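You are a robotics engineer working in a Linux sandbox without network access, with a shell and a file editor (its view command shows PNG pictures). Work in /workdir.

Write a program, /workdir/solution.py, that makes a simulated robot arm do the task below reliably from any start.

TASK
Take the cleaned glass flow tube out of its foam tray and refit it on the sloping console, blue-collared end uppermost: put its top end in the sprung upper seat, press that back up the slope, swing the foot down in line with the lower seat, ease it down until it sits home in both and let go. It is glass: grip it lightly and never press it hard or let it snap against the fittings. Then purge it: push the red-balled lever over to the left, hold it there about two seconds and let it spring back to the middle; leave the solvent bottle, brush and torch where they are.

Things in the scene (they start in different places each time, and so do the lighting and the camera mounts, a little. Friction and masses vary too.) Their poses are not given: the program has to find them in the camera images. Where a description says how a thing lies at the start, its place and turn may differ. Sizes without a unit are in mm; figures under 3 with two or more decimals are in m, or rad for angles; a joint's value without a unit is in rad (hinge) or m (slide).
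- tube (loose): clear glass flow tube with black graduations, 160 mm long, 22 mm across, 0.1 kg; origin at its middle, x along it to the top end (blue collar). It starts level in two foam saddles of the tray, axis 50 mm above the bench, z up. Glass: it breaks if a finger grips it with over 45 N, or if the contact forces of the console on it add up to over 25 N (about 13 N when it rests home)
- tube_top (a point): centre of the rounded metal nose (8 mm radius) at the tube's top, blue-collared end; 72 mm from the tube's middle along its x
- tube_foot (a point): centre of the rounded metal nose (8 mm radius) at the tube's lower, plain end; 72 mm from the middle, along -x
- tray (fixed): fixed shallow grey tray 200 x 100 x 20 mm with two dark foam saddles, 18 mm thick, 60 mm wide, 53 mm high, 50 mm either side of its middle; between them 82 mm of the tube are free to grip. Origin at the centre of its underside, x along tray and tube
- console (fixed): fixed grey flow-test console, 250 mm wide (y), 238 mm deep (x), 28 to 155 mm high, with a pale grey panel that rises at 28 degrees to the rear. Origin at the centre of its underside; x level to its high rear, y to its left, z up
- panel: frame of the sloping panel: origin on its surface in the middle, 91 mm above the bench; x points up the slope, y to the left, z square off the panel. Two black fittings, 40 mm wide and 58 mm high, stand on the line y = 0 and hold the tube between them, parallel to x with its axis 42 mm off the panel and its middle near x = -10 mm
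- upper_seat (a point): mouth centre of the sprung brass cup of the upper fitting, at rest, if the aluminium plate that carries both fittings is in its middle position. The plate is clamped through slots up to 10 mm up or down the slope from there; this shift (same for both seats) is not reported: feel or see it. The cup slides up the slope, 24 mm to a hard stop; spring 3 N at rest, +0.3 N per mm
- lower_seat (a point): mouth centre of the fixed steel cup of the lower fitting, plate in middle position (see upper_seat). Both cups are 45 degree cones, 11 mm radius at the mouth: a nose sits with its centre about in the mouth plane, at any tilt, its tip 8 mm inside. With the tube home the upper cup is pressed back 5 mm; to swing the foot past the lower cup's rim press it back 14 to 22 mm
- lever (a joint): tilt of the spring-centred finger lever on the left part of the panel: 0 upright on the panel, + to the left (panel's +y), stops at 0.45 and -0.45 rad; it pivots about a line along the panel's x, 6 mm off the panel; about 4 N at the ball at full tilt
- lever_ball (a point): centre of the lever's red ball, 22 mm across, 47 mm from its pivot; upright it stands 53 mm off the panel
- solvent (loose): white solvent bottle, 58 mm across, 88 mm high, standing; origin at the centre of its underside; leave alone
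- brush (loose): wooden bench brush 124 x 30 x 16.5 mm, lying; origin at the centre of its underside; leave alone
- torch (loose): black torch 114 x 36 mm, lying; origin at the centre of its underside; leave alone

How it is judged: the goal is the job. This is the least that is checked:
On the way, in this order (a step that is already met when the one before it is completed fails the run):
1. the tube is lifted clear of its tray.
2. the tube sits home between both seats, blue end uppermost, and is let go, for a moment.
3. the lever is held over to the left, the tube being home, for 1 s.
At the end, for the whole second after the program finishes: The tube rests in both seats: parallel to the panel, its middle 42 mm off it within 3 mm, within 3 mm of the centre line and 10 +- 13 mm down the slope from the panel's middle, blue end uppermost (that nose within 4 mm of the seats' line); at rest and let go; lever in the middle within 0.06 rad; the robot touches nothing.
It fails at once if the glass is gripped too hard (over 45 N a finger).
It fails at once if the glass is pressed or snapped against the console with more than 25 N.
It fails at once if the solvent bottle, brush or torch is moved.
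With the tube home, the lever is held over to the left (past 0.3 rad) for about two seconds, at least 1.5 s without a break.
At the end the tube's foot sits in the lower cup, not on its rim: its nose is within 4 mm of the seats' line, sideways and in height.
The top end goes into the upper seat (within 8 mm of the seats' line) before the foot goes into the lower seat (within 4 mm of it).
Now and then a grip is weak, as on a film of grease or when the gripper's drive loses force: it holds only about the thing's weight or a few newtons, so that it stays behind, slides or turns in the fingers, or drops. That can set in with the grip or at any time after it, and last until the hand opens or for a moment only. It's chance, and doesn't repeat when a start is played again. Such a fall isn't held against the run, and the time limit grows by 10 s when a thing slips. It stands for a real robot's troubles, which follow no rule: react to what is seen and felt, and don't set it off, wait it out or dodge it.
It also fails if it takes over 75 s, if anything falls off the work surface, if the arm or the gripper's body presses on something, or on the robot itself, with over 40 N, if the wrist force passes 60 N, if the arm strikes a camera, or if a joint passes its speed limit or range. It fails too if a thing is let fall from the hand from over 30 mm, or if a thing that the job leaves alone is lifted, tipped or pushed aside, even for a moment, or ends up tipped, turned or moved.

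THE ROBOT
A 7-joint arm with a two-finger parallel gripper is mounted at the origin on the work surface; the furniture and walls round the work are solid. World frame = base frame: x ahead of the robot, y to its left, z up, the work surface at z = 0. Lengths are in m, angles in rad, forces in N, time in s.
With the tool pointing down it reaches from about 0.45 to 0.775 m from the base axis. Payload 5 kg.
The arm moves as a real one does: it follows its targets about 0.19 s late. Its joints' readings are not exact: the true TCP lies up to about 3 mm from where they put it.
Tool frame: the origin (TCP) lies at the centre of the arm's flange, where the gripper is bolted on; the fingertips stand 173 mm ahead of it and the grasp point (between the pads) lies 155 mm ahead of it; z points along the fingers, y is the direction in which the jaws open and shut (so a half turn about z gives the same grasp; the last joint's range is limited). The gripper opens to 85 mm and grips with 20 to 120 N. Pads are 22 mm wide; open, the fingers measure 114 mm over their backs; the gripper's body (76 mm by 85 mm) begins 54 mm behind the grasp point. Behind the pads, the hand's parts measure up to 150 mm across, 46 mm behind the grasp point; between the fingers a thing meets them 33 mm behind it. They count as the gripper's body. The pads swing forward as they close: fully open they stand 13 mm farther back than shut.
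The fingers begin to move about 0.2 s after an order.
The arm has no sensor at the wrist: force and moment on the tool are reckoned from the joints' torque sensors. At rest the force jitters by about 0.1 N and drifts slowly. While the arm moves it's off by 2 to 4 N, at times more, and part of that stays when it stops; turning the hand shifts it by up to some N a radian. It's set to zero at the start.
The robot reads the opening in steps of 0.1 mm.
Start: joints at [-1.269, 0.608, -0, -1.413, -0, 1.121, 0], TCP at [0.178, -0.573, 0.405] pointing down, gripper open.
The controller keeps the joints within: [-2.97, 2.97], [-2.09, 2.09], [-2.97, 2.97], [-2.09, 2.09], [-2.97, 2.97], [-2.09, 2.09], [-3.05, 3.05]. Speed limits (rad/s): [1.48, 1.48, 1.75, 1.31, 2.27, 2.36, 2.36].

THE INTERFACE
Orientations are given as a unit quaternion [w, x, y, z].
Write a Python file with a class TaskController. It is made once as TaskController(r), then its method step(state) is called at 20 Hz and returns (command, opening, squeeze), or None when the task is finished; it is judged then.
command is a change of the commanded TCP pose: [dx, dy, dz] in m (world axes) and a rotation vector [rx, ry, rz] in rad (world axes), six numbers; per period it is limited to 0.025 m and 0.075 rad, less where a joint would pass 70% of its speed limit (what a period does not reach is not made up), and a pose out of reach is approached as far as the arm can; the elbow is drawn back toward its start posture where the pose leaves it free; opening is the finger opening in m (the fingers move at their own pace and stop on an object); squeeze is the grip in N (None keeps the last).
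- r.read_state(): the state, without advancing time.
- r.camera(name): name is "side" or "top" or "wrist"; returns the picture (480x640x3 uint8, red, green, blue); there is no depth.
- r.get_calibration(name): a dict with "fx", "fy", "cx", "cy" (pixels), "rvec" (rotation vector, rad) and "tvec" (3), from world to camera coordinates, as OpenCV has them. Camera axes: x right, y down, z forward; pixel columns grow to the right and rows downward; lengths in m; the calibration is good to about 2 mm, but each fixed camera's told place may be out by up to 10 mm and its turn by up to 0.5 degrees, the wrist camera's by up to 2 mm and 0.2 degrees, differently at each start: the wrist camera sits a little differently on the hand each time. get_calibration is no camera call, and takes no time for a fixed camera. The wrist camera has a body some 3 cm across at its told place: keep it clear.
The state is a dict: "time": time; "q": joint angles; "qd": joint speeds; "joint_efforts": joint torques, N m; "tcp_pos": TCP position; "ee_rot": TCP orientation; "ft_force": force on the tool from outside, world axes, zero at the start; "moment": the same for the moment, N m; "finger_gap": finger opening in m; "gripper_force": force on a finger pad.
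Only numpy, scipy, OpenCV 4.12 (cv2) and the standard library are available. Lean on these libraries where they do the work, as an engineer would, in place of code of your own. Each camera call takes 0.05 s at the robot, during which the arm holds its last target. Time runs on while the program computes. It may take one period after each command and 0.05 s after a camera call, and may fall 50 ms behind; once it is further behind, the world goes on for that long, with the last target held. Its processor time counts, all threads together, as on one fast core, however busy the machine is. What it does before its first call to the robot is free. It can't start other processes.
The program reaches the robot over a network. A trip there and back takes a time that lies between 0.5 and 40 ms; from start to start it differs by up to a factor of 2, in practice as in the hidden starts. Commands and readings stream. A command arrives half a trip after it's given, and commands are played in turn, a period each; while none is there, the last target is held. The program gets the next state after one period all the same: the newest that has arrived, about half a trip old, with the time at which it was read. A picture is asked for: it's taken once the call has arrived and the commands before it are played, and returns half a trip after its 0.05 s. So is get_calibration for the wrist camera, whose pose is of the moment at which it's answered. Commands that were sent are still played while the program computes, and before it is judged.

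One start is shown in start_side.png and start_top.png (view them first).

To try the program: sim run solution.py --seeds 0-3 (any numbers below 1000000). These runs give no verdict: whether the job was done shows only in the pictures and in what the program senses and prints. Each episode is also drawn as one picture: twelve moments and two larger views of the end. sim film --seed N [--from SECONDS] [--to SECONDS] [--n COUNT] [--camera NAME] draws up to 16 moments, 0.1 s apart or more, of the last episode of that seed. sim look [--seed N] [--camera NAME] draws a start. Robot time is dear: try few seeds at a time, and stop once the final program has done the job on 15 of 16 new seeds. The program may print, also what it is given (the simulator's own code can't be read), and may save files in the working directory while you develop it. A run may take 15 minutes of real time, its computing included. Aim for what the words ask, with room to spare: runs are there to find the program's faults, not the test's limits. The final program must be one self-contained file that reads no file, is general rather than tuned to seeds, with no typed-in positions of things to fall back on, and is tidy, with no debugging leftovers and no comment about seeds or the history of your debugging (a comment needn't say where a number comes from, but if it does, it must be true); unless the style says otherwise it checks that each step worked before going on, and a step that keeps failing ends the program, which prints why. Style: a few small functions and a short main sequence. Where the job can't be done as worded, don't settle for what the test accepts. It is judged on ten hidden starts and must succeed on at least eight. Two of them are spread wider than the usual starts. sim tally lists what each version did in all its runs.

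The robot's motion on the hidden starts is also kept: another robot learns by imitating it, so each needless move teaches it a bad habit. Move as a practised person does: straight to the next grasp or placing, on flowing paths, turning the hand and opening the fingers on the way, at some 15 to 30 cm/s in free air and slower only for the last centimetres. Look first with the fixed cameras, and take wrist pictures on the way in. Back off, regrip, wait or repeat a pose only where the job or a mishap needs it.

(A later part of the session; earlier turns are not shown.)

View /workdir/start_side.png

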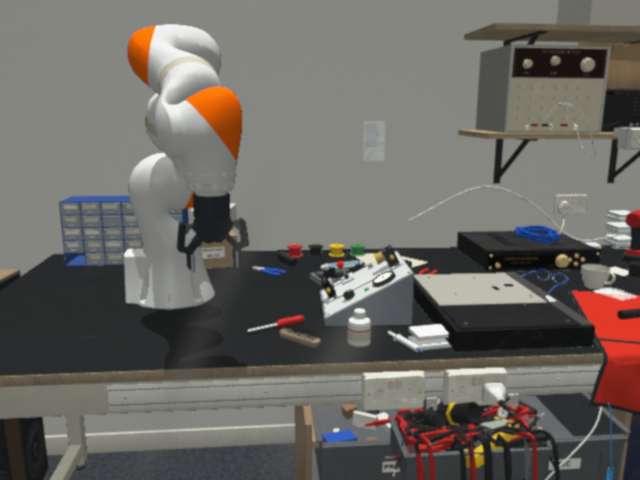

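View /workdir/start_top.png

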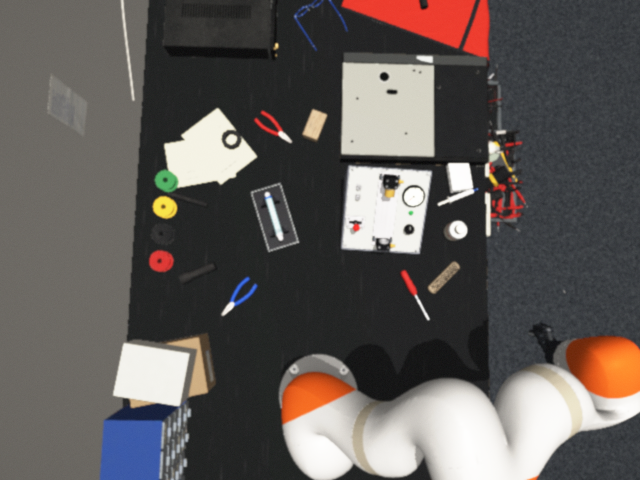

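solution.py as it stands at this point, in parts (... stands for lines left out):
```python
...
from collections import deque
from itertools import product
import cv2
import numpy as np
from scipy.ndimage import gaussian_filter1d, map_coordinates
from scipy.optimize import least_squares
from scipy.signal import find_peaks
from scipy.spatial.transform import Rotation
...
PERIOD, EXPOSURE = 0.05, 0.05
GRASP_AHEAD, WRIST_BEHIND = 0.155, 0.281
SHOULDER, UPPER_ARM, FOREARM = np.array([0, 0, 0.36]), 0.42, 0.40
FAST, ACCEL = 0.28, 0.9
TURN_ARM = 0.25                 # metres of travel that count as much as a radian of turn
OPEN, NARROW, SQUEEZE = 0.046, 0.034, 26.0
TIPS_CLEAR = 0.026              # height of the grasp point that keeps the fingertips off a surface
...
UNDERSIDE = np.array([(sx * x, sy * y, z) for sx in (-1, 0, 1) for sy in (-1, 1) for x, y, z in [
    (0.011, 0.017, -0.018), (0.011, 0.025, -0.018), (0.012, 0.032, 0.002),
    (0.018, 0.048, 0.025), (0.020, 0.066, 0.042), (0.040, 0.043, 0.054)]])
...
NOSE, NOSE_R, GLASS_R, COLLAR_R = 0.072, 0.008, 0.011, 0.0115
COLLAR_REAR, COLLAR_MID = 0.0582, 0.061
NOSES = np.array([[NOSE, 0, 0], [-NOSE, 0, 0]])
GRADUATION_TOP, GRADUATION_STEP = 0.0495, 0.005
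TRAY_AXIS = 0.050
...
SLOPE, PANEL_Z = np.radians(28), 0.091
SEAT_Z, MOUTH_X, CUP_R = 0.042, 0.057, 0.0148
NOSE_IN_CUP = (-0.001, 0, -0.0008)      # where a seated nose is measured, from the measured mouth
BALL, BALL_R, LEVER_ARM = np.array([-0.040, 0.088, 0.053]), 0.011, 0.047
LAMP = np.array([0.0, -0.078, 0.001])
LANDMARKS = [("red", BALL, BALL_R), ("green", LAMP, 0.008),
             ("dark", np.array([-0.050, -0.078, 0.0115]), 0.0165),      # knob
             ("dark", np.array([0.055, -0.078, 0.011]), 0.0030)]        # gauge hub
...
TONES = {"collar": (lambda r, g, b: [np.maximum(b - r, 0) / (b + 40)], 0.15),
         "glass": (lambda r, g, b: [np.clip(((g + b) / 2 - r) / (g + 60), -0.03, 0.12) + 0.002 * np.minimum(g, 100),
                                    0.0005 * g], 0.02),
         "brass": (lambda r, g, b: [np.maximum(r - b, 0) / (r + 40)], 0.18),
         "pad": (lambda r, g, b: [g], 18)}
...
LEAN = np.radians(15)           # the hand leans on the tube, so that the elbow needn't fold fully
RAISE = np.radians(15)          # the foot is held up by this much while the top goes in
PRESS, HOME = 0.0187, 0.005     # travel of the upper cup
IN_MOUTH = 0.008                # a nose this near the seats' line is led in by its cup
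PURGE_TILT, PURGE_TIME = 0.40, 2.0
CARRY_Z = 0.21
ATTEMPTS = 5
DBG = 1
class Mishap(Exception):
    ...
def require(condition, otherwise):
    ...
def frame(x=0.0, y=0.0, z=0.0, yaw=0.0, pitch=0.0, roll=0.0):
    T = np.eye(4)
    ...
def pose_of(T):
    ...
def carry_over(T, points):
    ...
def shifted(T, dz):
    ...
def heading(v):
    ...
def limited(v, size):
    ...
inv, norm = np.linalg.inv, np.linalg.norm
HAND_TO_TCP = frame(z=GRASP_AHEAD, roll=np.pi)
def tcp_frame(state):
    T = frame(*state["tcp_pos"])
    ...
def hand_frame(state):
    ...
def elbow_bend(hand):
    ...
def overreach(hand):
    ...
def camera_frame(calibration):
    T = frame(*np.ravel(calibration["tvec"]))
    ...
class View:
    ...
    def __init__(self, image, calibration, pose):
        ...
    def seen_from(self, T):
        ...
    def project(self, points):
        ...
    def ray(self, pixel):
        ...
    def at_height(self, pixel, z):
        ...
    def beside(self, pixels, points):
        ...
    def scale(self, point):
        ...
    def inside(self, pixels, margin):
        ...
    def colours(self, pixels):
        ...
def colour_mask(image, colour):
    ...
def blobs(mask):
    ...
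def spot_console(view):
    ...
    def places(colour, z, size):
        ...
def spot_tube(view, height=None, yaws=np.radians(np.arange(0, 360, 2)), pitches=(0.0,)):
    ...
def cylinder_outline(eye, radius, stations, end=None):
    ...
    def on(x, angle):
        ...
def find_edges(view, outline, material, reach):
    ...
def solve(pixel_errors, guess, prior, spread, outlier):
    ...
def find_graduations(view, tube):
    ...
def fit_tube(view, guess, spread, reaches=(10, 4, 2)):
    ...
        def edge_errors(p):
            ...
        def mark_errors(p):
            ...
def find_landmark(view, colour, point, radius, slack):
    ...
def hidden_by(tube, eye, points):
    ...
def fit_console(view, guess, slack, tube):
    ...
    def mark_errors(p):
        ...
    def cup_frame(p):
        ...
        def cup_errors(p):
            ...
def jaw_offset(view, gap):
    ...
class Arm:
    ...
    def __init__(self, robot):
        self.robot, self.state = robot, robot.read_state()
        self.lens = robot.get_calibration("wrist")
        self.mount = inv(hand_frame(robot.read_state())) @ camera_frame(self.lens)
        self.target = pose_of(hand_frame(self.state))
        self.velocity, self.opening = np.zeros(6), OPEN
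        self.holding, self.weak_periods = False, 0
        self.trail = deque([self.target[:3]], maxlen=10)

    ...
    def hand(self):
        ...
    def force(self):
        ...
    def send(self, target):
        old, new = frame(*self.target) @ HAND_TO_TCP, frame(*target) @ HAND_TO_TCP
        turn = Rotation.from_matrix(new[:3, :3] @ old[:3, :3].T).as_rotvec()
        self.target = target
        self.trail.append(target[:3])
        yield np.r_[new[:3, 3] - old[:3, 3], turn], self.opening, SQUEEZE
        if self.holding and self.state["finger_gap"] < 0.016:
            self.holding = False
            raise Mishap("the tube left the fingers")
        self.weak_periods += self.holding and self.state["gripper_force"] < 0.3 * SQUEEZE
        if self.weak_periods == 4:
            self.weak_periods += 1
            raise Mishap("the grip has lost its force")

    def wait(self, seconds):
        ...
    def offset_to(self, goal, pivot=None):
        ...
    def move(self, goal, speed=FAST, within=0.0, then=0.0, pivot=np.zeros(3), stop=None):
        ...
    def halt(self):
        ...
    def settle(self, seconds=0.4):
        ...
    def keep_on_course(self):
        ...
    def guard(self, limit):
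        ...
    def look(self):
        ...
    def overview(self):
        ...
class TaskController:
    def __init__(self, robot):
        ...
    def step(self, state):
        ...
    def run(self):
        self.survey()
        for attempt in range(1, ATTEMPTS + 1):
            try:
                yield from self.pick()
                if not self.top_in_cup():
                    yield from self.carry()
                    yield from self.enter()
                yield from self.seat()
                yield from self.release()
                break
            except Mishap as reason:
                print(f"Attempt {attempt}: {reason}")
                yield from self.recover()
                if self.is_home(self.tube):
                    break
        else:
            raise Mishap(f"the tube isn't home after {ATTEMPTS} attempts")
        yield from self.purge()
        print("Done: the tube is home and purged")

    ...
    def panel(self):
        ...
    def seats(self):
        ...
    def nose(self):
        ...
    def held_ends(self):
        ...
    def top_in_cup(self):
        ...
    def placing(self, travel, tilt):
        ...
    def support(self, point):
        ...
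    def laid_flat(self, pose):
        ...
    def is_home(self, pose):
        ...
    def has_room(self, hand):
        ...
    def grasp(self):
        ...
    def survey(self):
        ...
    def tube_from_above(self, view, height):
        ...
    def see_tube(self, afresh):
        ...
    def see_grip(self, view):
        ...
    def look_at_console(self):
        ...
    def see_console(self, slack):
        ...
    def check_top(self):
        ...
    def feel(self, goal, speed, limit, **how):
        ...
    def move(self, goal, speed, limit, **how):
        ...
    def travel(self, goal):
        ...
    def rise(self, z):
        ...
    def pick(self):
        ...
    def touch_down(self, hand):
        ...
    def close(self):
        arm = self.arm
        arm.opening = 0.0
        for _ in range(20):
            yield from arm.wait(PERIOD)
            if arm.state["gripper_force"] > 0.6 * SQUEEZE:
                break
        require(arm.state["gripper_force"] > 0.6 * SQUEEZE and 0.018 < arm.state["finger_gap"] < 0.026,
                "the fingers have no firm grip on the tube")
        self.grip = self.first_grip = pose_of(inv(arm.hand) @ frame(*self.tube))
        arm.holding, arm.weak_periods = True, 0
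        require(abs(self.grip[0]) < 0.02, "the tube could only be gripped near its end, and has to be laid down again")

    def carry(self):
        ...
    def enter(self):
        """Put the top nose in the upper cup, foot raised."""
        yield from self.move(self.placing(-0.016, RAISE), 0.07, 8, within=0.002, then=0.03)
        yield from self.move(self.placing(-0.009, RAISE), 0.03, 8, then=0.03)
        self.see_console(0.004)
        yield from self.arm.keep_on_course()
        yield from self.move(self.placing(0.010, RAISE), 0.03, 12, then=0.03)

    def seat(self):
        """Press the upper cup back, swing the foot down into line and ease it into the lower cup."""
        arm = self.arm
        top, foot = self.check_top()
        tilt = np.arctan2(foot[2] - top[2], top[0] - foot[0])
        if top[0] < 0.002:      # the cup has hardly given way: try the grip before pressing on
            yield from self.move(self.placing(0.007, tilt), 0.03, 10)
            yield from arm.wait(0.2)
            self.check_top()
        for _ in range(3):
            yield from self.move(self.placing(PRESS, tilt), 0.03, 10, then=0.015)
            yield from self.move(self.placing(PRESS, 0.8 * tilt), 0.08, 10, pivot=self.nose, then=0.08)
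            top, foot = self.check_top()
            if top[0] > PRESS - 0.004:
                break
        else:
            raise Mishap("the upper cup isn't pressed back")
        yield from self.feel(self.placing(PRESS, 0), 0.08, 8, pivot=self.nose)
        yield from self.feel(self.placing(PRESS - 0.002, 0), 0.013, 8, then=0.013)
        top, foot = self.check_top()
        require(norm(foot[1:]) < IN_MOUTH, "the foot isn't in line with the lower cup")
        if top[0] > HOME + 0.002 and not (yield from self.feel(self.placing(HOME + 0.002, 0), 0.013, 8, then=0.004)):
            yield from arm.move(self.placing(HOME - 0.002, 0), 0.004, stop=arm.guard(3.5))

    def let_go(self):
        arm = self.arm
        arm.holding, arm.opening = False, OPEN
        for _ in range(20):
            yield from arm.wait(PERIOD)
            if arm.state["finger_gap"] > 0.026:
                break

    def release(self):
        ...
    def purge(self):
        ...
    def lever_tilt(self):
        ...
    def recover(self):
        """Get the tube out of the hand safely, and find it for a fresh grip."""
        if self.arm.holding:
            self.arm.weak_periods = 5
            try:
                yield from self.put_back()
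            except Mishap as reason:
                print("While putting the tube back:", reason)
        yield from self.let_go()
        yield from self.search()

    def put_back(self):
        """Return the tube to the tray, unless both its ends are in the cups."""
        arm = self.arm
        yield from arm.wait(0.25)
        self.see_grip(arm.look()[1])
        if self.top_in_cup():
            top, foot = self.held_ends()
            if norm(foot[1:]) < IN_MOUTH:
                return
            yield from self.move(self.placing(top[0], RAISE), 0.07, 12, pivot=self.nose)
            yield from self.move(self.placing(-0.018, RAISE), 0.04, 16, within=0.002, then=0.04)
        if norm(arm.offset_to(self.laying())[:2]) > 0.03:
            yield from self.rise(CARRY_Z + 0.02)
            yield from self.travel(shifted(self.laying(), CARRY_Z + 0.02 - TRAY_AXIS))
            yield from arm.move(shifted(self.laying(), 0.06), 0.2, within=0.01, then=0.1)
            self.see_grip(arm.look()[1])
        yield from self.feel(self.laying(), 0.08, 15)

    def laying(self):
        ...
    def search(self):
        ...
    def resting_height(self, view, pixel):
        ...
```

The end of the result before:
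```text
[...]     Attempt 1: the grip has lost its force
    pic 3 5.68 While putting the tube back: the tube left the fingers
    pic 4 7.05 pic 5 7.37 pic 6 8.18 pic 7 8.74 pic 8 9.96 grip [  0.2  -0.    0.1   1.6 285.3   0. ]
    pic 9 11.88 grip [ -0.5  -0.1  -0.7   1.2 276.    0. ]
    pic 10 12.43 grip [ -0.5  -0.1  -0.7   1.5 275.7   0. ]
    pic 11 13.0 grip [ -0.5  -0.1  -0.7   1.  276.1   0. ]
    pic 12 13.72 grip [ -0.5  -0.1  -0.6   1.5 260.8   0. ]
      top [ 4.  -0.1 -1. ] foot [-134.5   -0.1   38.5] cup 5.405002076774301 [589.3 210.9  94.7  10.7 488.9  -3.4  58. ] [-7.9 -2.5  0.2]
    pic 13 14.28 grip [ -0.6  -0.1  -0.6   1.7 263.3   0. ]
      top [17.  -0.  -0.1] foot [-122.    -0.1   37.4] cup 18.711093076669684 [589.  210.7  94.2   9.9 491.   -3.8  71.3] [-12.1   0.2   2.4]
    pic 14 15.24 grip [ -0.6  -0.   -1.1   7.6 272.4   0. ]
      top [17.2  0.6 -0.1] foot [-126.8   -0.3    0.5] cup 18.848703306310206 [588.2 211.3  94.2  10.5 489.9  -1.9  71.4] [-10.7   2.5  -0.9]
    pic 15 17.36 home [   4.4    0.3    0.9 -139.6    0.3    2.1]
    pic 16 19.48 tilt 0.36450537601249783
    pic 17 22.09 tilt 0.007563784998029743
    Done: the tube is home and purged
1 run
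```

```bash
cd /workdir; cat ed.py - > e1.py <<'E'
import re
rep('require(abs(self.grip[0]) < 0.02, "the tube could only be gripped near its end, and has to be laid down again")','require(norm(self.grip[:3]) < 0.008, "the grip is shallow or off centre, so the tube goes to the tray first")')
rep("        arm.holding, arm.weak_periods = True, 0\n","        arm.holding = arm.needs_force = True\n")
between('        self.weak_periods += self.holding','    def wait(','''        weak = self.needs_force and self.state["gripper_force"] < 0.3 * SQUEEZE
        self.weak_periods = self.weak_periods + 1 if weak else 0
        require(self.weak_periods < 4, "the grip has lost its force")

''')
rep("        self.holding, self.weak_periods = False, 0\n","        self.holding = False        # watch for the tube leaving the fingers\n        self.needs_force = False    # watch for the grip going weak\n        self.weak_periods = 0\n")
rep("        if self.arm.holding:\n            self.arm.weak_periods = 5\n","        self.arm.needs_force = False\n        if self.arm.holding:\n")
rep("        arm.holding, arm.opening = False, OPEN\n","        arm.holding, arm.needs_force, arm.opening = False, False, OPEN\n")
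between("        yield from self.feel(self.placing(PRESS, 0), 0.08","    def let_go",'''        if not (yield from self.feel(self.placing(PRESS, 0), 0.08, 8, pivot=self.nose)):
            yield from self.feel(self.placing(PRESS - 0.002, 0), 0.013, 8, then=0.013)
        _, foot = self.check_top()
        require(norm(foot[1:]) < IN_MOUTH, "the foot isn't in line with the lower cup")

    def ease_home(self):
        """Let the spring push the tube down until the lower cup takes its load off the hand."""
        if self.held_ends()[0, 0] < HOME + 0.002:
            return
        if not (yield from self.feel(self.placing(HOME + 0.002, 0), 0.013, 8, then=0.004)):
            yield from self.arm.move(self.placing(HOME - 0.002, 0), 0.004, stop=self.arm.guard(3.5))

''')
rep('''    def seat(self):
        """Press the upper cup back, swing the foot down into line and ease it into the lower cup."""''','''    def press_and_swing(self):
        """Press the upper cup back and swing the foot down into line with the lower one."""''')
rep("                yield from self.seat()\n","                yield from self.press_and_swing()\n                yield from self.ease_home()\n")
rep("            if norm(foot[1:]) < IN_MOUTH:\n                return\n","            if norm(foot[1:]) < IN_MOUTH:\n                yield from self.ease_home()\n                return\n")
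s=''.join(l for l in s.splitlines(True) if not re.match(r"\s*(print\('|if DBG|DBG =)",l))
save()
E
python3 e1.py; cat solution.py
```

```text
"""Refit the glass flow tube on the console and purge it.

A pose is a vector (x, y, z, yaw, pitch, roll); a positive pitch raises the x axis.
The hand's frame lies at the grasp point, x toward the wrist camera and z toward the flange.
The console and the held tube are measured by the same camera, so its mounting error cancels.
"""
from collections import deque
from itertools import product

import cv2
import numpy as np
from scipy.ndimage import gaussian_filter1d, map_coordinates
from scipy.optimize import least_squares
from scipy.signal import find_peaks
from scipy.spatial.transform import Rotation

# Robot
PERIOD, EXPOSURE = 0.05, 0.05
GRASP_AHEAD, WRIST_BEHIND = 0.155, 0.281
SHOULDER, UPPER_ARM, FOREARM = np.array([0, 0, 0.36]), 0.42, 0.40
FAST, ACCEL = 0.28, 0.9
TURN_ARM = 0.25                 # metres of travel that count as much as a radian of turn
OPEN, NARROW, SQUEEZE = 0.046, 0.034, 26.0
TIPS_CLEAR = 0.026              # height of the grasp point that keeps the fingertips off a surface

# Corners of the hand's underside with the fingers at NARROW: tips, backs, knuckles, body
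UNDERSIDE = np.array([(sx * x, sy * y, z) for sx in (-1, 0, 1) for sy in (-1, 1) for x, y, z in [
    (0.011, 0.017, -0.018), (0.011, 0.025, -0.018), (0.012, 0.032, 0.002),
    (0.018, 0.048, 0.025), (0.020, 0.066, 0.042), (0.040, 0.043, 0.054)]])

# Tube, in its own frame
NOSE, NOSE_R, GLASS_R, COLLAR_R = 0.072, 0.008, 0.011, 0.0115
COLLAR_REAR, COLLAR_MID = 0.0582, 0.061
NOSES = np.array([[NOSE, 0, 0], [-NOSE, 0, 0]])
GRADUATION_TOP, GRADUATION_STEP = 0.0495, 0.005
TRAY_AXIS = 0.050

# Console, in the panel's frame
SLOPE, PANEL_Z = np.radians(28), 0.091
SEAT_Z, MOUTH_X, CUP_R = 0.042, 0.057, 0.0148
NOSE_IN_CUP = (-0.001, 0, -0.0008)      # where a seated nose is measured, from the measured mouth
BALL, BALL_R, LEVER_ARM = np.array([-0.040, 0.088, 0.053]), 0.011, 0.047
LAMP = np.array([0.0, -0.078, 0.001])
LANDMARKS = [("red", BALL, BALL_R), ("green", LAMP, 0.008),
             ("dark", np.array([-0.050, -0.078, 0.0115]), 0.0165),      # knob
             ("dark", np.array([0.055, -0.078, 0.011]), 0.0030)]        # gauge hub

# Per material: measures that are high on it in light and shade alike, and the least step in one that is an edge
TONES = {"collar": (lambda r, g, b: [np.maximum(b - r, 0) / (b + 40)], 0.15),
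         "glass": (lambda r, g, b: [np.clip(((g + b) / 2 - r) / (g + 60), -0.03, 0.12) + 0.002 * np.minimum(g, 100),
                                    0.0005 * g], 0.02),
         "brass": (lambda r, g, b: [np.maximum(r - b, 0) / (r + 40)], 0.18),
         "pad": (lambda r, g, b: [g], 18)}

# Plan
LEAN = np.radians(15)           # the hand leans on the tube, so that the elbow needn't fold fully
RAISE = np.radians(15)          # the foot is held up by this much while the top goes in
PRESS, HOME = 0.0187, 0.005     # travel of the upper cup
IN_MOUTH = 0.008                # a nose this near the seats' line is led in by its cup
PURGE_TILT, PURGE_TIME = 0.40, 2.0
CARRY_Z = 0.21
ATTEMPTS = 5


class Mishap(Exception):
    """A step did not work."""


def require(condition, otherwise):
    if not condition:
        raise Mishap(otherwise)


# ---------------------------------------------------------------- geometry

def frame(x=0.0, y=0.0, z=0.0, yaw=0.0, pitch=0.0, roll=0.0):
    T = np.eye(4)
    T[:3, :3] = Rotation.from_euler("ZYX", [yaw, -pitch, roll]).as_matrix()
    T[:3, 3] = x, y, z
    return T


def pose_of(T):
    return np.r_[T[:3, 3], Rotation.from_matrix(T[:3, :3]).as_euler("ZYX") * [1, -1, 1]]


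def carry_over(T, points):
    return np.asarray(points) @ T[:3, :3].T + T[:3, 3]


def shifted(T, dz):
    return frame(z=dz) @ T


def heading(v):
    return np.arctan2(v[1], v[0])


def limited(v, size):
    return v * min(1.0, size / max(norm(v), 1e-12))


inv, norm = np.linalg.inv, np.linalg.norm
HAND_TO_TCP = frame(z=GRASP_AHEAD, roll=np.pi)


def tcp_frame(state):
    T = frame(*state["tcp_pos"])
    T[:3, :3] = Rotation.from_quat(np.roll(state["ee_rot"], -1)).as_matrix()
    return T


def hand_frame(state):
    return tcp_frame(state) @ inv(HAND_TO_TCP)


def elbow_bend(hand):
    reach = norm(carry_over(hand, [0, 0, WRIST_BEHIND]) - SHOULDER)
    return np.arccos(np.clip((reach**2 - UPPER_ARM**2 - FOREARM**2) / (2 * UPPER_ARM * FOREARM), -1, 1))


def overreach(hand):
    """By how much a hand frame, or the way down to it, folds or stretches the elbow too far."""
    bends = np.array([elbow_bend(hand), elbow_bend(shifted(hand, 0.12))])
    return max(0, bends.max() - 2.02, 0.65 - bends.min())


# ---------------------------------------------------------------- vision

def camera_frame(calibration):
    T = frame(*np.ravel(calibration["tvec"]))
    T[:3, :3] = Rotation.from_rotvec(np.ravel(calibration["rvec"])).as_matrix()
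    return inv(T)


class View:
    """A picture and the camera's pose, in whichever frame things are to be measured in."""

    def __init__(self, image, calibration, pose):
        self.image, self.calibration, self.pose = image, calibration, pose
        self.focal = np.array([calibration["fx"], calibration["fy"]])
        self.centre = np.array([calibration["cx"], calibration["cy"]])
        self.eye, self.to_camera = pose[:3, 3], inv(pose)

    def seen_from(self, T):
        return View(self.image, self.calibration, inv(T) @ self.pose)

    def project(self, points):
        p = carry_over(self.to_camera, points)
        return p[..., :2] / np.maximum(p[..., 2:], 1e-3) * self.focal + self.centre

    def ray(self, pixel):
        return self.pose[:3, :3] @ np.r_[(pixel - self.centre) / self.focal, 1]

    def at_height(self, pixel, z):
        ray = self.ray(pixel)
        return self.eye + ray * (z - self.eye[2]) / ray[2]

    def beside(self, pixels, points):
        """The points that are seen at some pixels and are as deep in the picture as the given points."""
        depth = carry_over(self.to_camera, points)[:, 2:]
        return carry_over(self.pose, np.c_[(pixels - self.centre) / self.focal * depth, depth])

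    def scale(self, point):
        """Pixels per metre at a point."""
        return self.focal[0] / carry_over(self.to_camera, point)[2]

    def inside(self, pixels, margin):
        return np.all((pixels >= margin) & (pixels < np.array(self.image.shape[1::-1]) - margin), axis=-1)

    def colours(self, pixels):
        """Red, green and blue at fractional pixels."""
        rows_cols = [pixels[..., 1], pixels[..., 0]]
        return [map_coordinates(self.image[..., k], rows_cols, float, order=1) for k in range(3)]


def colour_mask(image, colour):
    r, g, b = cv2.split(image.astype(np.int16))
    if colour == "dark":
        return r < np.percentile(r, 0.2) + 32
    own, others = {"red": (r, np.maximum(g, b)), "green": (g, np.maximum(r, b)), "blue": (b, r)}[colour]
    return own - others > 14 + {"red": 0.25, "green": 0.18, "blue": 0.2}[colour] * own


def blobs(mask):
    """Centre, area and length of the convex hulls of the patches that lie wholly inside a mask."""
    _, labels, stats, _ = cv2.connectedComponentsWithStats(mask.astype(np.uint8))
    pixel_corners = np.float32([[-0.5, -0.5], [-0.5, 0.5], [0.5, -0.5], [0.5, 0.5]])
    found = []
    for label, (x, y, w, h, count) in enumerate(stats):
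        if label and count >= 5 and min(x, y) > 0 and x + w < mask.shape[1] and y + h < mask.shape[0]:
            hull = cv2.convexHull(cv2.findNonZero(np.uint8(labels[y:y + h, x:x + w] == label)))
            hull = cv2.convexHull((hull + pixel_corners).reshape(-1, 2).astype(np.float32))
            m = cv2.moments(hull)
            centre = np.array([m["m10"], m["m01"]]) / m["m00"] + [x, y]
            found.append((centre, m["m00"], max(cv2.minAreaRect(hull)[1])))
    return found


def spot_console(view):
    """Rough pose of the panel, from the red ball and the green lamp."""
    ball, lamp = carry_over(frame(z=PANEL_Z, pitch=SLOPE), [BALL, LAMP])

    def places(colour, z, size):
        points = [(view.at_height(c, z), length) for c, _, length in blobs(colour_mask(view.image, colour))]
        return [p for p, length in points if 0.5 < length / view.scale(p) / size < 1.5]

    best, least = None, 0.02
    for b in places("red", ball[2], 0.022):
        for l in places("green", lamp[2], 0.015):
            yaw = heading(b - l) - heading(ball - lamp)
            x, y, _ = (b + l) / 2 - carry_over(frame(yaw=yaw), (ball + lamp) / 2)
            pose = np.array([x, y, PANEL_Z, yaw, SLOPE, 0])
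            bare, knob = view.colours(view.project(carry_over(frame(*pose), [[0.02, 0.05, 0], LANDMARKS[2][1]])))[1]
            error = abs(norm(b - l) - norm(ball - lamp))
            if error < least and bare > knob + 30:
                best, least = pose, error
    return best


def spot_tube(view, height=None, yaws=np.radians(np.arange(0, 360, 2)), pitches=(0.0,)):
    """Rough poses of the tube, best first: a blue collar with a band of bluish-green glass behind it.

    The collar's distance comes from height(pixel) if that is given, else from its apparent size.
    """
    yaw, pitch = (a.ravel() for a in np.meshgrid(yaws, pitches))
    along = np.c_[np.cos(yaw) * np.cos(pitch), np.sin(yaw) * np.cos(pitch), np.sin(pitch)][:, None, None]
    across = np.c_[-np.sin(yaw), np.cos(yaw), 0 * yaw][:, None, None]
    offsets = (across * np.array([-0.0075, 0.0075, -0.019, 0.019])[:, None]
               - along * np.linspace(0.012, 0.11, 9)[:, None, None])
    found = []
    for centre, _, length in blobs(colour_mask(view.image, "blue")):
        if height is not None:
            collar = view.at_height(centre, height(centre))
        else:
            collar = view.eye + view.ray(centre) * view.focal[0] * 2 * COLLAR_R / length
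        if not 0.016 < length / view.scale(collar) < 0.036 or collar[2] < -0.06:
            continue
        r, g, b = view.colours(view.project(collar + offsets))
        glassy = np.array(TONES["glass"][0](r, g, b)) - 0.01 * np.maximum(abs(g - b) - 16, 0)
        score = np.clip(glassy[..., :2].mean(-1) - glassy[..., 2:].max(-1), -0.03, 0.15).max(0).mean(1)
        k = score.argmax()
        if score[k] > 0.015:
            found.append((score[k], np.r_[collar - COLLAR_MID * along[k, 0, 0], yaw[k], pitch[k], 0]))
    return [pose for _, pose in sorted(found, key=lambda f: -f[0])]


def cylinder_outline(eye, radius, stations, end=None):
    """Silhouette of a cylinder along x as pairs of points, each going round it clockwise.

    It consists of the two sides at the given stations and, if wanted, the rim of the low-x end.
    """
    facing, half = np.arctan2(eye[2], eye[1]), np.arccos(min(1, radius / norm(eye[1:])))

    def on(x, angle):
        x, angle = np.broadcast_arrays(x, angle)
        return np.c_[x, radius * np.cos(angle), radius * np.sin(angle)]

    pairs = [(on(stations, facing + s * half), on(stations - s * 1e-4, facing + s * half)) for s in (-1, 1)]
    if end is not None:
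        side = 1 if eye[0] > end else -1
        rim = facing + (1 - side) * np.pi / 2 + np.linspace(-1.25, 1.25, 16)
        pairs.append((on(end, rim), on(end, rim - side * 0.01)))
    return np.concatenate(pairs, axis=1)


def find_edges(view, outline, material, reach):
    """Search across an outline for where a material ends; returns which points have an edge, where, and the normals."""
    tone, least = TONES[material]
    start, ahead = view.project(outline)
    lengthwise = (ahead - start) / norm(ahead - start, axis=1, keepdims=True)
    normals = lengthwise[:, ::-1] * [1, -1]
    steps = np.arange(-reach - 1.5, reach + 1.51, 0.5)
    pixels = start[:, None] + normals[:, None] * steps[:, None]
    band = pixels + np.arange(-3, 4)[:, None, None, None] * lengthwise[:, None]
    profile = gaussian_filter1d(tone(*np.mean(view.colours(band), axis=1)), 1)
    strength = (profile[..., :-6] - profile[..., 6:]).max(0)
    weights = np.maximum(strength - 0.6 * strength.max(1, keepdims=True), 0)
    weights = weights * (abs(np.arange(strength.shape[1]) - strength.argmax(1)[:, None]) <= 5) + 1e-12
    edges = start + normals * (weights @ steps[3:-3] / weights.sum(1))[:, None]
    good = (strength.max(1) > least) & view.inside(start, 5) & view.inside(edges, 5)
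    return good, edges[good], normals[good]


def solve(pixel_errors, guess, prior, spread, outlier):
    """Fit parameters to errors in pixels, drawn toward a prior; errors beyond `outlier` count less."""
    fit = least_squares(lambda u: np.r_[pixel_errors(prior + u * spread), 0.5 * u], (guess - prior) / spread,
                        loss="soft_l1", f_scale=outlier, max_nfev=8, ftol=1e-3)
    return prior + fit.x * spread


def find_graduations(view, tube):
    """The graduations along the top of the tube, counted from the collar: their places on it, and their pixels."""
    xs = np.arange(0.053, -0.056, -5e-5)
    pixels = view.project(carry_over(tube, np.c_[xs, 0 * xs, 0 * xs + GLASS_R]))
    sideways = view.project(carry_over(tube, [[0, 0.001, GLASS_R], [0, 0, GLASS_R]])).T @ [1, -1]
    shade = np.mean([view.colours(pixels + k * sideways)[1] for k in (-2, -1, 0, 1, 2)], axis=0)
    darkness = gaussian_filter1d(shade, 25) - gaussian_filter1d(shade, 5)
    marks, seen, last = [], [], (GRADUATION_TOP + GRADUATION_STEP,) * 2
    for k in find_peaks(darkness, height=3, distance=60)[0]:
        count = (last[0] - xs[k]) / GRADUATION_STEP
        if count > 0.5 and (not marks or abs(count - round(count)) < 0.3):
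            last = xs[k], last[1] - round(count) * GRADUATION_STEP
            marks.append([last[1], 0, GLASS_R])
            seen.append(k)
    return np.array(marks), pixels[seen]


def fit_tube(view, guess, spread, reaches=(10, 4, 2)):
    """Pose of the tube from the edges of its collar and glass, and its graduations if they face up; or None."""
    pose, prior, spread = guess[:5], guess[:5], np.array(spread)
    for reach in reaches:
        T = frame(*pose)
        eye = carry_over(inv(T), view.eye)
        collar = cylinder_outline(eye, COLLAR_R, np.linspace(0.0595, 0.062, 5), COLLAR_REAR)
        glass = cylinder_outline(eye, GLASS_R, np.linspace(-0.045, 0.054, 22))
        found = [find_edges(view, carry_over(T, collar), "collar", reach),
                 find_edges(view, carry_over(T, glass), "glass", reach)]
        good, edges, normals = (np.concatenate(f) for f in zip(*found))
        points = np.r_[collar[0], glass[0]][good]
        weights = np.repeat([1.5, 0.6], [len(collar[0]), len(glass[0])])[good]
        if found[0][0].sum() < 8:
            return None

        def edge_errors(p):
            return ((view.project(carry_over(frame(*p), points)) - edges) * normals).sum(1)

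        pose = solve(lambda p: weights * edge_errors(p), pose, prior, spread, 0.25 * reach)
    marks, pixels = find_graduations(view, frame(*pose))
    if len(marks) >= 10:
        along = (pixels[-1] - pixels[0]) / norm(pixels[-1] - pixels[0])

        def mark_errors(p):
            return (view.project(carry_over(frame(*p), marks)) - pixels) @ along
< truncated lines 335-653 >
...rm(pose[:2]) < 0.85:
                return pose
        raise Mishap("the top camera doesn't show the tube")

    def see_tube(self, afresh):
        """Measure the lying tube with the wrist camera; returns whether it was seen."""
        view, in_hand = self.arm.look()
        undisturbed = self.tray is None
        if undisturbed and afresh:
            self.arm.mount = frame(y=-jaw_offset(in_hand, self.arm.state["finger_gap"])) @ self.arm.mount
        height = (lambda pixel: TRAY_AXIS) if undisturbed else None
        spread = [0.02, 0.02, 0.002, 0.1, 0.003] if undisturbed else [0.02, 0.02, 0.02, 0.1, 0.3]
        for guess in spot_tube(view, height)[:2] if afresh else [self.tube]:
            pose = fit_tube(view, self.laid_flat(guess) if afresh else guess, spread, (14, 8, 4, 2))
            if pose is not None:
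                self.tube = pose
                return True
        return False

    def see_grip(self, view):
        """Measure the tube in the hand; returns whether it's still about where it was gripped."""
        spread = [0.01, 0.003, 0.01, 0.01, 0.2]
        pose = fit_tube(view, self.grip, spread, (6, 2))
        if pose is None:
            for guess in spot_tube(view, yaws=[0.0], pitches=np.linspace(-0.6, 1.2, 7))[:1]:
                collar = carry_over(frame(*guess), [COLLAR_MID, 0, 0])
                through_pads = frame(*collar, pitch=np.arctan2(collar[2], collar[0])) @ frame(-COLLAR_MID)
                pose = fit_tube(view, pose_of(through_pads), spread, (16, 10, 4, 2))
        if pose is None:
            return False
        self.grip = pose
        return norm((pose - self.first_grip)[:3]) < 0.007 and abs(pose[4] - self.first_grip[4]) < 0.2

    def look_at_console(self):
        """A wrist picture, the held tube's frame at that moment, and whether the grip is still good."""
        view, in_hand = self.arm.look()
        firm = self.see_grip(in_hand)
        return view, view.pose @ inv(in_hand.pose) @ frame(*self.grip), firm

    def see_console(self, slack):
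        """Check the grip and measure the console; returns whether the upper cup was seen."""
        view, tube, firm = self.look_at_console()
        require(firm, "the tube slipped in the fingers")
        pose, cup_seen = fit_console(view, self.console, slack, tube)
        if pose is not None:
            self.console = pose
        return cup_seen

    def check_top(self):
        """Check the grip, and that the top nose carries the upper cup along; returns both noses in the seats' frame.

        The cup turns the tube in the fingers until its nose is centred, which shows the seats' true height.
        """
        view, tube, firm = self.look_at_console()
        top, foot = carry_over(inv(self.seats) @ tube, NOSES)
        require(firm or norm(foot[1:]) < IN_MOUTH, "the tube slipped in the fingers")
        travel = max(0, top[0])
        pose, cup_seen = fit_console(view, self.console + np.r_[np.zeros(6), travel], 0.002, tube)
        require(not cup_seen or pose[6] - self.console[6] < travel + 0.004, "the top nose is on the upper cup's rim")
        sideways = carry_over(inv(self.panel), carry_over(frame(*pose[:6]), [pose[6], 0, SEAT_Z]))[1] if cup_seen else 0
        height = np.clip(top[2], -0.002, 0.002) if travel > 0.001 else 0
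        self.console[:3] += self.panel[:3, :3] @ [0, sideways, height]
        return carry_over(inv(self.seats) @ tube, NOSES)

    # ---- the steps

    def feel(self, goal, speed, limit, **how):
        """A move near things that ends if the force changes by more than a limit; returns whether it did."""
        met = yield from self.arm.move(goal, speed, stop=self.arm.guard(limit), **how)
        if met:
            yield from self.arm.halt()
        return met

    def move(self, goal, speed, limit, **how):
        require(not (yield from self.feel(goal, speed, limit, **how)), "the hand met something unexpected")

    def travel(self, goal):
        """Swing over to a frame above the work, keeping away from the robot's base."""
        arm = self.arm
        way = arm.offset_to(goal)
        if norm(way[:2]) > 0.3:
            via = arm.target + way / 2
            via[:2] *= max(1, 0.52 / norm(via[:2]))
            via[2] = max(via[2], 0.26)
            yield from arm.move(frame(*via), within=0.12, then=FAST)
        yield from arm.move(goal, within=0.04, then=0.2)

    def rise(self, z):
        yield from self.arm.move(shifted(frame(*self.arm.target), max(0, z - self.arm.target[2])), within=0.05, then=FAST)

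    def pick(self):
        arm = self.arm
        hand, _ = self.grasp()
        arm.opening = OPEN if self.tray is None else NARROW
        if norm(arm.offset_to(hand)[[0, 1, 3]] * [1, 1, 0.1]) > 0.03:
            yield from self.travel(shifted(hand, max(0.11, CARRY_Z - hand[2, 3])))
        yield from arm.move(shifted(hand, 0.10), 0.22, within=0.01, then=0.15)
        seen = self.see_tube(afresh=True)
        yield from self.move(shifted(self.grasp()[0], 0.035), 0.15, 15, within=0.005, then=0.10)
        if not self.see_tube(afresh=not seen):
            raise Mishap("the wrist camera doesn't show the tube")
        yield from arm.keep_on_course()
        hand, low = self.grasp()
        if self.tray is None:
            self.tray = self.tube
        if low:
            yield from self.touch_down(hand)
        else:
            yield from self.move(hand, 0.10, 15)
        yield from self.close()

    def touch_down(self, hand):
        """Feel for the surface under a flat-lying tube, and leave the pads room to swing forward."""
        yield from self.move(shifted(hand, 0.012), 0.05, 8, then=0.025)
        yield from self.move(hand, 0.025, 8, then=0.006)
        yield from self.feel(hand @ frame(z=-0.016), 0.006, 4)
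        yield from self.arm.move(self.arm.hand @ frame(z=0.0035), 0.05)

    def close(self):
        arm = self.arm
        arm.opening = 0.0
        for _ in range(20):
            yield from arm.wait(PERIOD)
            if arm.state["gripper_force"] > 0.6 * SQUEEZE:
                break
        require(arm.state["gripper_force"] > 0.6 * SQUEEZE and 0.018 < arm.state["finger_gap"] < 0.026,
                "the fingers have no firm grip on the tube")
        self.grip = self.first_grip = pose_of(inv(arm.hand) @ frame(*self.tube))
        arm.holding = arm.needs_force = True
        require(norm(self.grip[:3]) < 0.008, "the grip is shallow or off centre, so the tube goes to the tray first")

    def carry(self):
        """Lift the tube and bring it in front of the upper cup, foot raised, measuring the console on the way."""
        arm = self.arm
        yield from arm.move(shifted(frame(*arm.target), 0.065), 0.2, within=0.015, then=0.2)
        require(self.see_grip(arm.look()[1]), "the tube slipped in the fingers")
        yield from self.rise(CARRY_Z)
        yield from arm.move(shifted(self.placing(-0.025, RAISE), 0.062), within=0.018, then=0.14)
        cup_seen = self.see_console(0.025)
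        yield from arm.move(shifted(self.placing(-0.024, RAISE), 0.05), 0.14, within=0.01, then=0.12)
        if not (cup_seen or self.see_console(0.025)):
            yield from arm.move(shifted(self.placing(-0.02, RAISE), 0.07) @ frame(y=-0.025), 0.15)
            yield from arm.wait(0.3)
            require(self.see_console(0.025), "the wrist camera doesn't show the upper cup")
            yield from arm.move(shifted(self.placing(-0.024, RAISE), 0.05), 0.14, within=0.01, then=0.12)
        yield from arm.move(shifted(self.placing(-0.021, RAISE), 0.02), 0.12, within=0.003, then=0.07)
        self.see_console(0.008)

    def enter(self):
        """Put the top nose in the upper cup, foot raised."""
        yield from self.move(self.placing(-0.016, RAISE), 0.07, 8, within=0.002, then=0.03)
        yield from self.move(self.placing(-0.009, RAISE), 0.03, 8, then=0.03)
        self.see_console(0.004)
        yield from self.arm.keep_on_course()
        yield from self.move(self.placing(0.010, RAISE), 0.03, 12, then=0.03)

    def press_and_swing(self):
        """Press the upper cup back and swing the foot down into line with the lower one."""
        arm = self.arm
        top, foot = self.check_top()
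        tilt = np.arctan2(foot[2] - top[2], top[0] - foot[0])
        if top[0] < 0.002:      # the cup has hardly given way: try the grip before pressing on
            yield from self.move(self.placing(0.007, tilt), 0.03, 10)
            yield from arm.wait(0.2)
            self.check_top()
        for _ in range(3):
            yield from self.move(self.placing(PRESS, tilt), 0.03, 10, then=0.015)
            yield from self.move(self.placing(PRESS, 0.8 * tilt), 0.08, 10, pivot=self.nose, then=0.08)
            top, foot = self.check_top()
            if top[0] > PRESS - 0.004:
                break
        else:
            raise Mishap("the upper cup isn't pressed back")
        if not (yield from self.feel(self.placing(PRESS, 0), 0.08, 8, pivot=self.nose)):
            yield from self.feel(self.placing(PRESS - 0.002, 0), 0.013, 8, then=0.013)
        _, foot = self.check_top()
        require(norm(foot[1:]) < IN_MOUTH, "the foot isn't in line with the lower cup")

    def ease_home(self):
        """Let the spring push the tube down until the lower cup takes its load off the hand."""
        if self.held_ends()[0, 0] < HOME + 0.002:
            return
        if not (yield from self.feel(self.placing(HOME + 0.002, 0), 0.013, 8, then=0.004)):
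            yield from self.arm.move(self.placing(HOME - 0.002, 0), 0.004, stop=self.arm.guard(3.5))

    def let_go(self):
        arm = self.arm
        arm.holding, arm.needs_force, arm.opening = False, False, OPEN
        for _ in range(20):
            yield from arm.wait(PERIOD)
            if arm.state["finger_gap"] > 0.026:
                break

    def release(self):
        """Let go, and check on the way up that the tube is home."""
        arm = self.arm
        yield from self.let_go()
        up = frame(*arm.target) @ frame(z=0.065)
        yield from arm.move(up, 0.18, within=0.025, then=0.18)
        pose = fit_tube(arm.look()[0], pose_of(self.seats @ frame(HOME - NOSE)), [0.005, 0.005, 0.005, 0.03, 0.03])
        require(pose is not None and self.is_home(pose), "the tube isn't seen to be home")
        yield from arm.move(up, 0.18, within=0.012, then=0.12)

    def purge(self):
        """Straddle the ball with the open fingers and push it over with the right-hand pad."""
        arm = self.arm
        hand = min((self.panel @ frame(*BALL, pitch=-lean) @ frame(z=0.005) for lean in (LEAN, SLOPE)), key=overreach)
        touching = OPEN / 2 - BALL_R
        beside = hand @ frame(y=touching - 0.005)
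        yield from arm.move(beside @ frame(z=0.052), 0.22, within=0.012, then=0.12)
        yield from self.move(beside, 0.12, 15, within=0.003, then=0.04)
        push = touching + LEVER_ARM * np.sin(PURGE_TILT)
        for _ in range(3):
            yield from self.move(hand @ frame(y=push), 0.05, 15)
            yield from arm.wait(0.3)
            tilt = self.lever_tilt()
            if tilt is None or tilt > 0.34:
                break
            push += LEVER_ARM * (PURGE_TILT - tilt)
        else:
            raise Mishap("the lever doesn't go over")
        yield from arm.wait(PURGE_TIME - 0.4)
        yield from arm.move(beside, 0.08, within=0.003, then=0.06)
        yield from arm.move(beside @ frame(z=0.06), 0.18)
        yield from arm.wait(0.1)
        tilt = self.lever_tilt()
        if tilt is not None and abs(tilt) > 0.06:
            raise Mishap("the lever didn't spring back")

    def lever_tilt(self):
        """The lever's tilt, from where the wrist camera sees its ball; None if it doesn't."""
        view = self.arm.look()[0].seen_from(self.panel)
        pixel = find_landmark(view, "red", BALL + [0, 0.01, 0], BALL_R, 0.015)
        if pixel is None:
            return None
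        tilt = 0.0
        for _ in range(3):
            y = view.at_height(pixel, BALL[2] - LEVER_ARM * (1 - np.cos(tilt)))[1]
            tilt = np.arcsin(np.clip((y - BALL[1]) / LEVER_ARM, -0.7, 0.7))
        return tilt

    # ---- after a mishap

    def recover(self):
        """Get the tube out of the hand safely, and find it for a fresh grip."""
        self.arm.needs_force = False
        if self.arm.holding:
            try:
                yield from self.put_back()
            except Mishap as reason:
                print("While putting the tube back:", reason)
        yield from self.let_go()
        yield from self.search()

    def put_back(self):
        """Return the tube to the tray, unless both its ends are in the cups."""
        arm = self.arm
        yield from arm.wait(0.25)
        self.see_grip(arm.look()[1])
        if self.top_in_cup():
            top, foot = self.held_ends()
            if norm(foot[1:]) < IN_MOUTH:
                yield from self.ease_home()
                return
            yield from self.move(self.placing(top[0], RAISE), 0.07, 12, pivot=self.nose)
            yield from self.move(self.placing(-0.018, RAISE), 0.04, 16, within=0.002, then=0.04)
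        if norm(arm.offset_to(self.laying())[:2]) > 0.03:
            yield from self.rise(CARRY_Z + 0.02)
            yield from self.travel(shifted(self.laying(), CARRY_Z + 0.02 - TRAY_AXIS))
            yield from arm.move(shifted(self.laying(), 0.06), 0.2, within=0.01, then=0.1)
            self.see_grip(arm.look()[1])
        yield from self.feel(self.laying(), 0.08, 15)

    def laying(self):
        """Hand frame that lays the tube in the tray, with the fingers between the saddles."""
        grip = frame(*self.grip)
        along, _, above = inv(grip)[:3, 3]
        return frame(*self.tray) @ frame(np.clip(along, -0.022, 0.022), 0, above, pitch=np.clip(-self.grip[4], -0.6, 0.2))

    def search(self):
        """Find the tube once it lies still: from just above, from higher up, or with the top camera."""
        arm = self.arm
        x, y, z, yaw = arm.target[:4]
        for height in (max(z + 0.06, 0.15), 0.34):
            yield from arm.move(frame(x, y, height, yaw, -0.5 * LEAN))
            yield from arm.settle(0.3)
            for _ in range(12):
                before = self.tube
                if not self.see_tube(afresh=True):
                    break
                if norm(self.tube[:2] - before[:2]) < 0.004:
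                    return
                yield from arm.wait(0.25)
        yield from self.travel(self.aside)
        yield from arm.move(self.aside)
        view = arm.overview()
        self.tube = self.tube_from_above(view, lambda pixel: self.resting_height(view, pixel))

    def resting_height(self, view, pixel):
        """Height of a tube that is seen at a pixel, if it lies on the panel or on the bench."""
        point = carry_over(self.panel, view.seen_from(self.panel).at_height(pixel, GLASS_R))
        return point[2] if self.support(point)[2, 3] > 0 else GLASS_R
```

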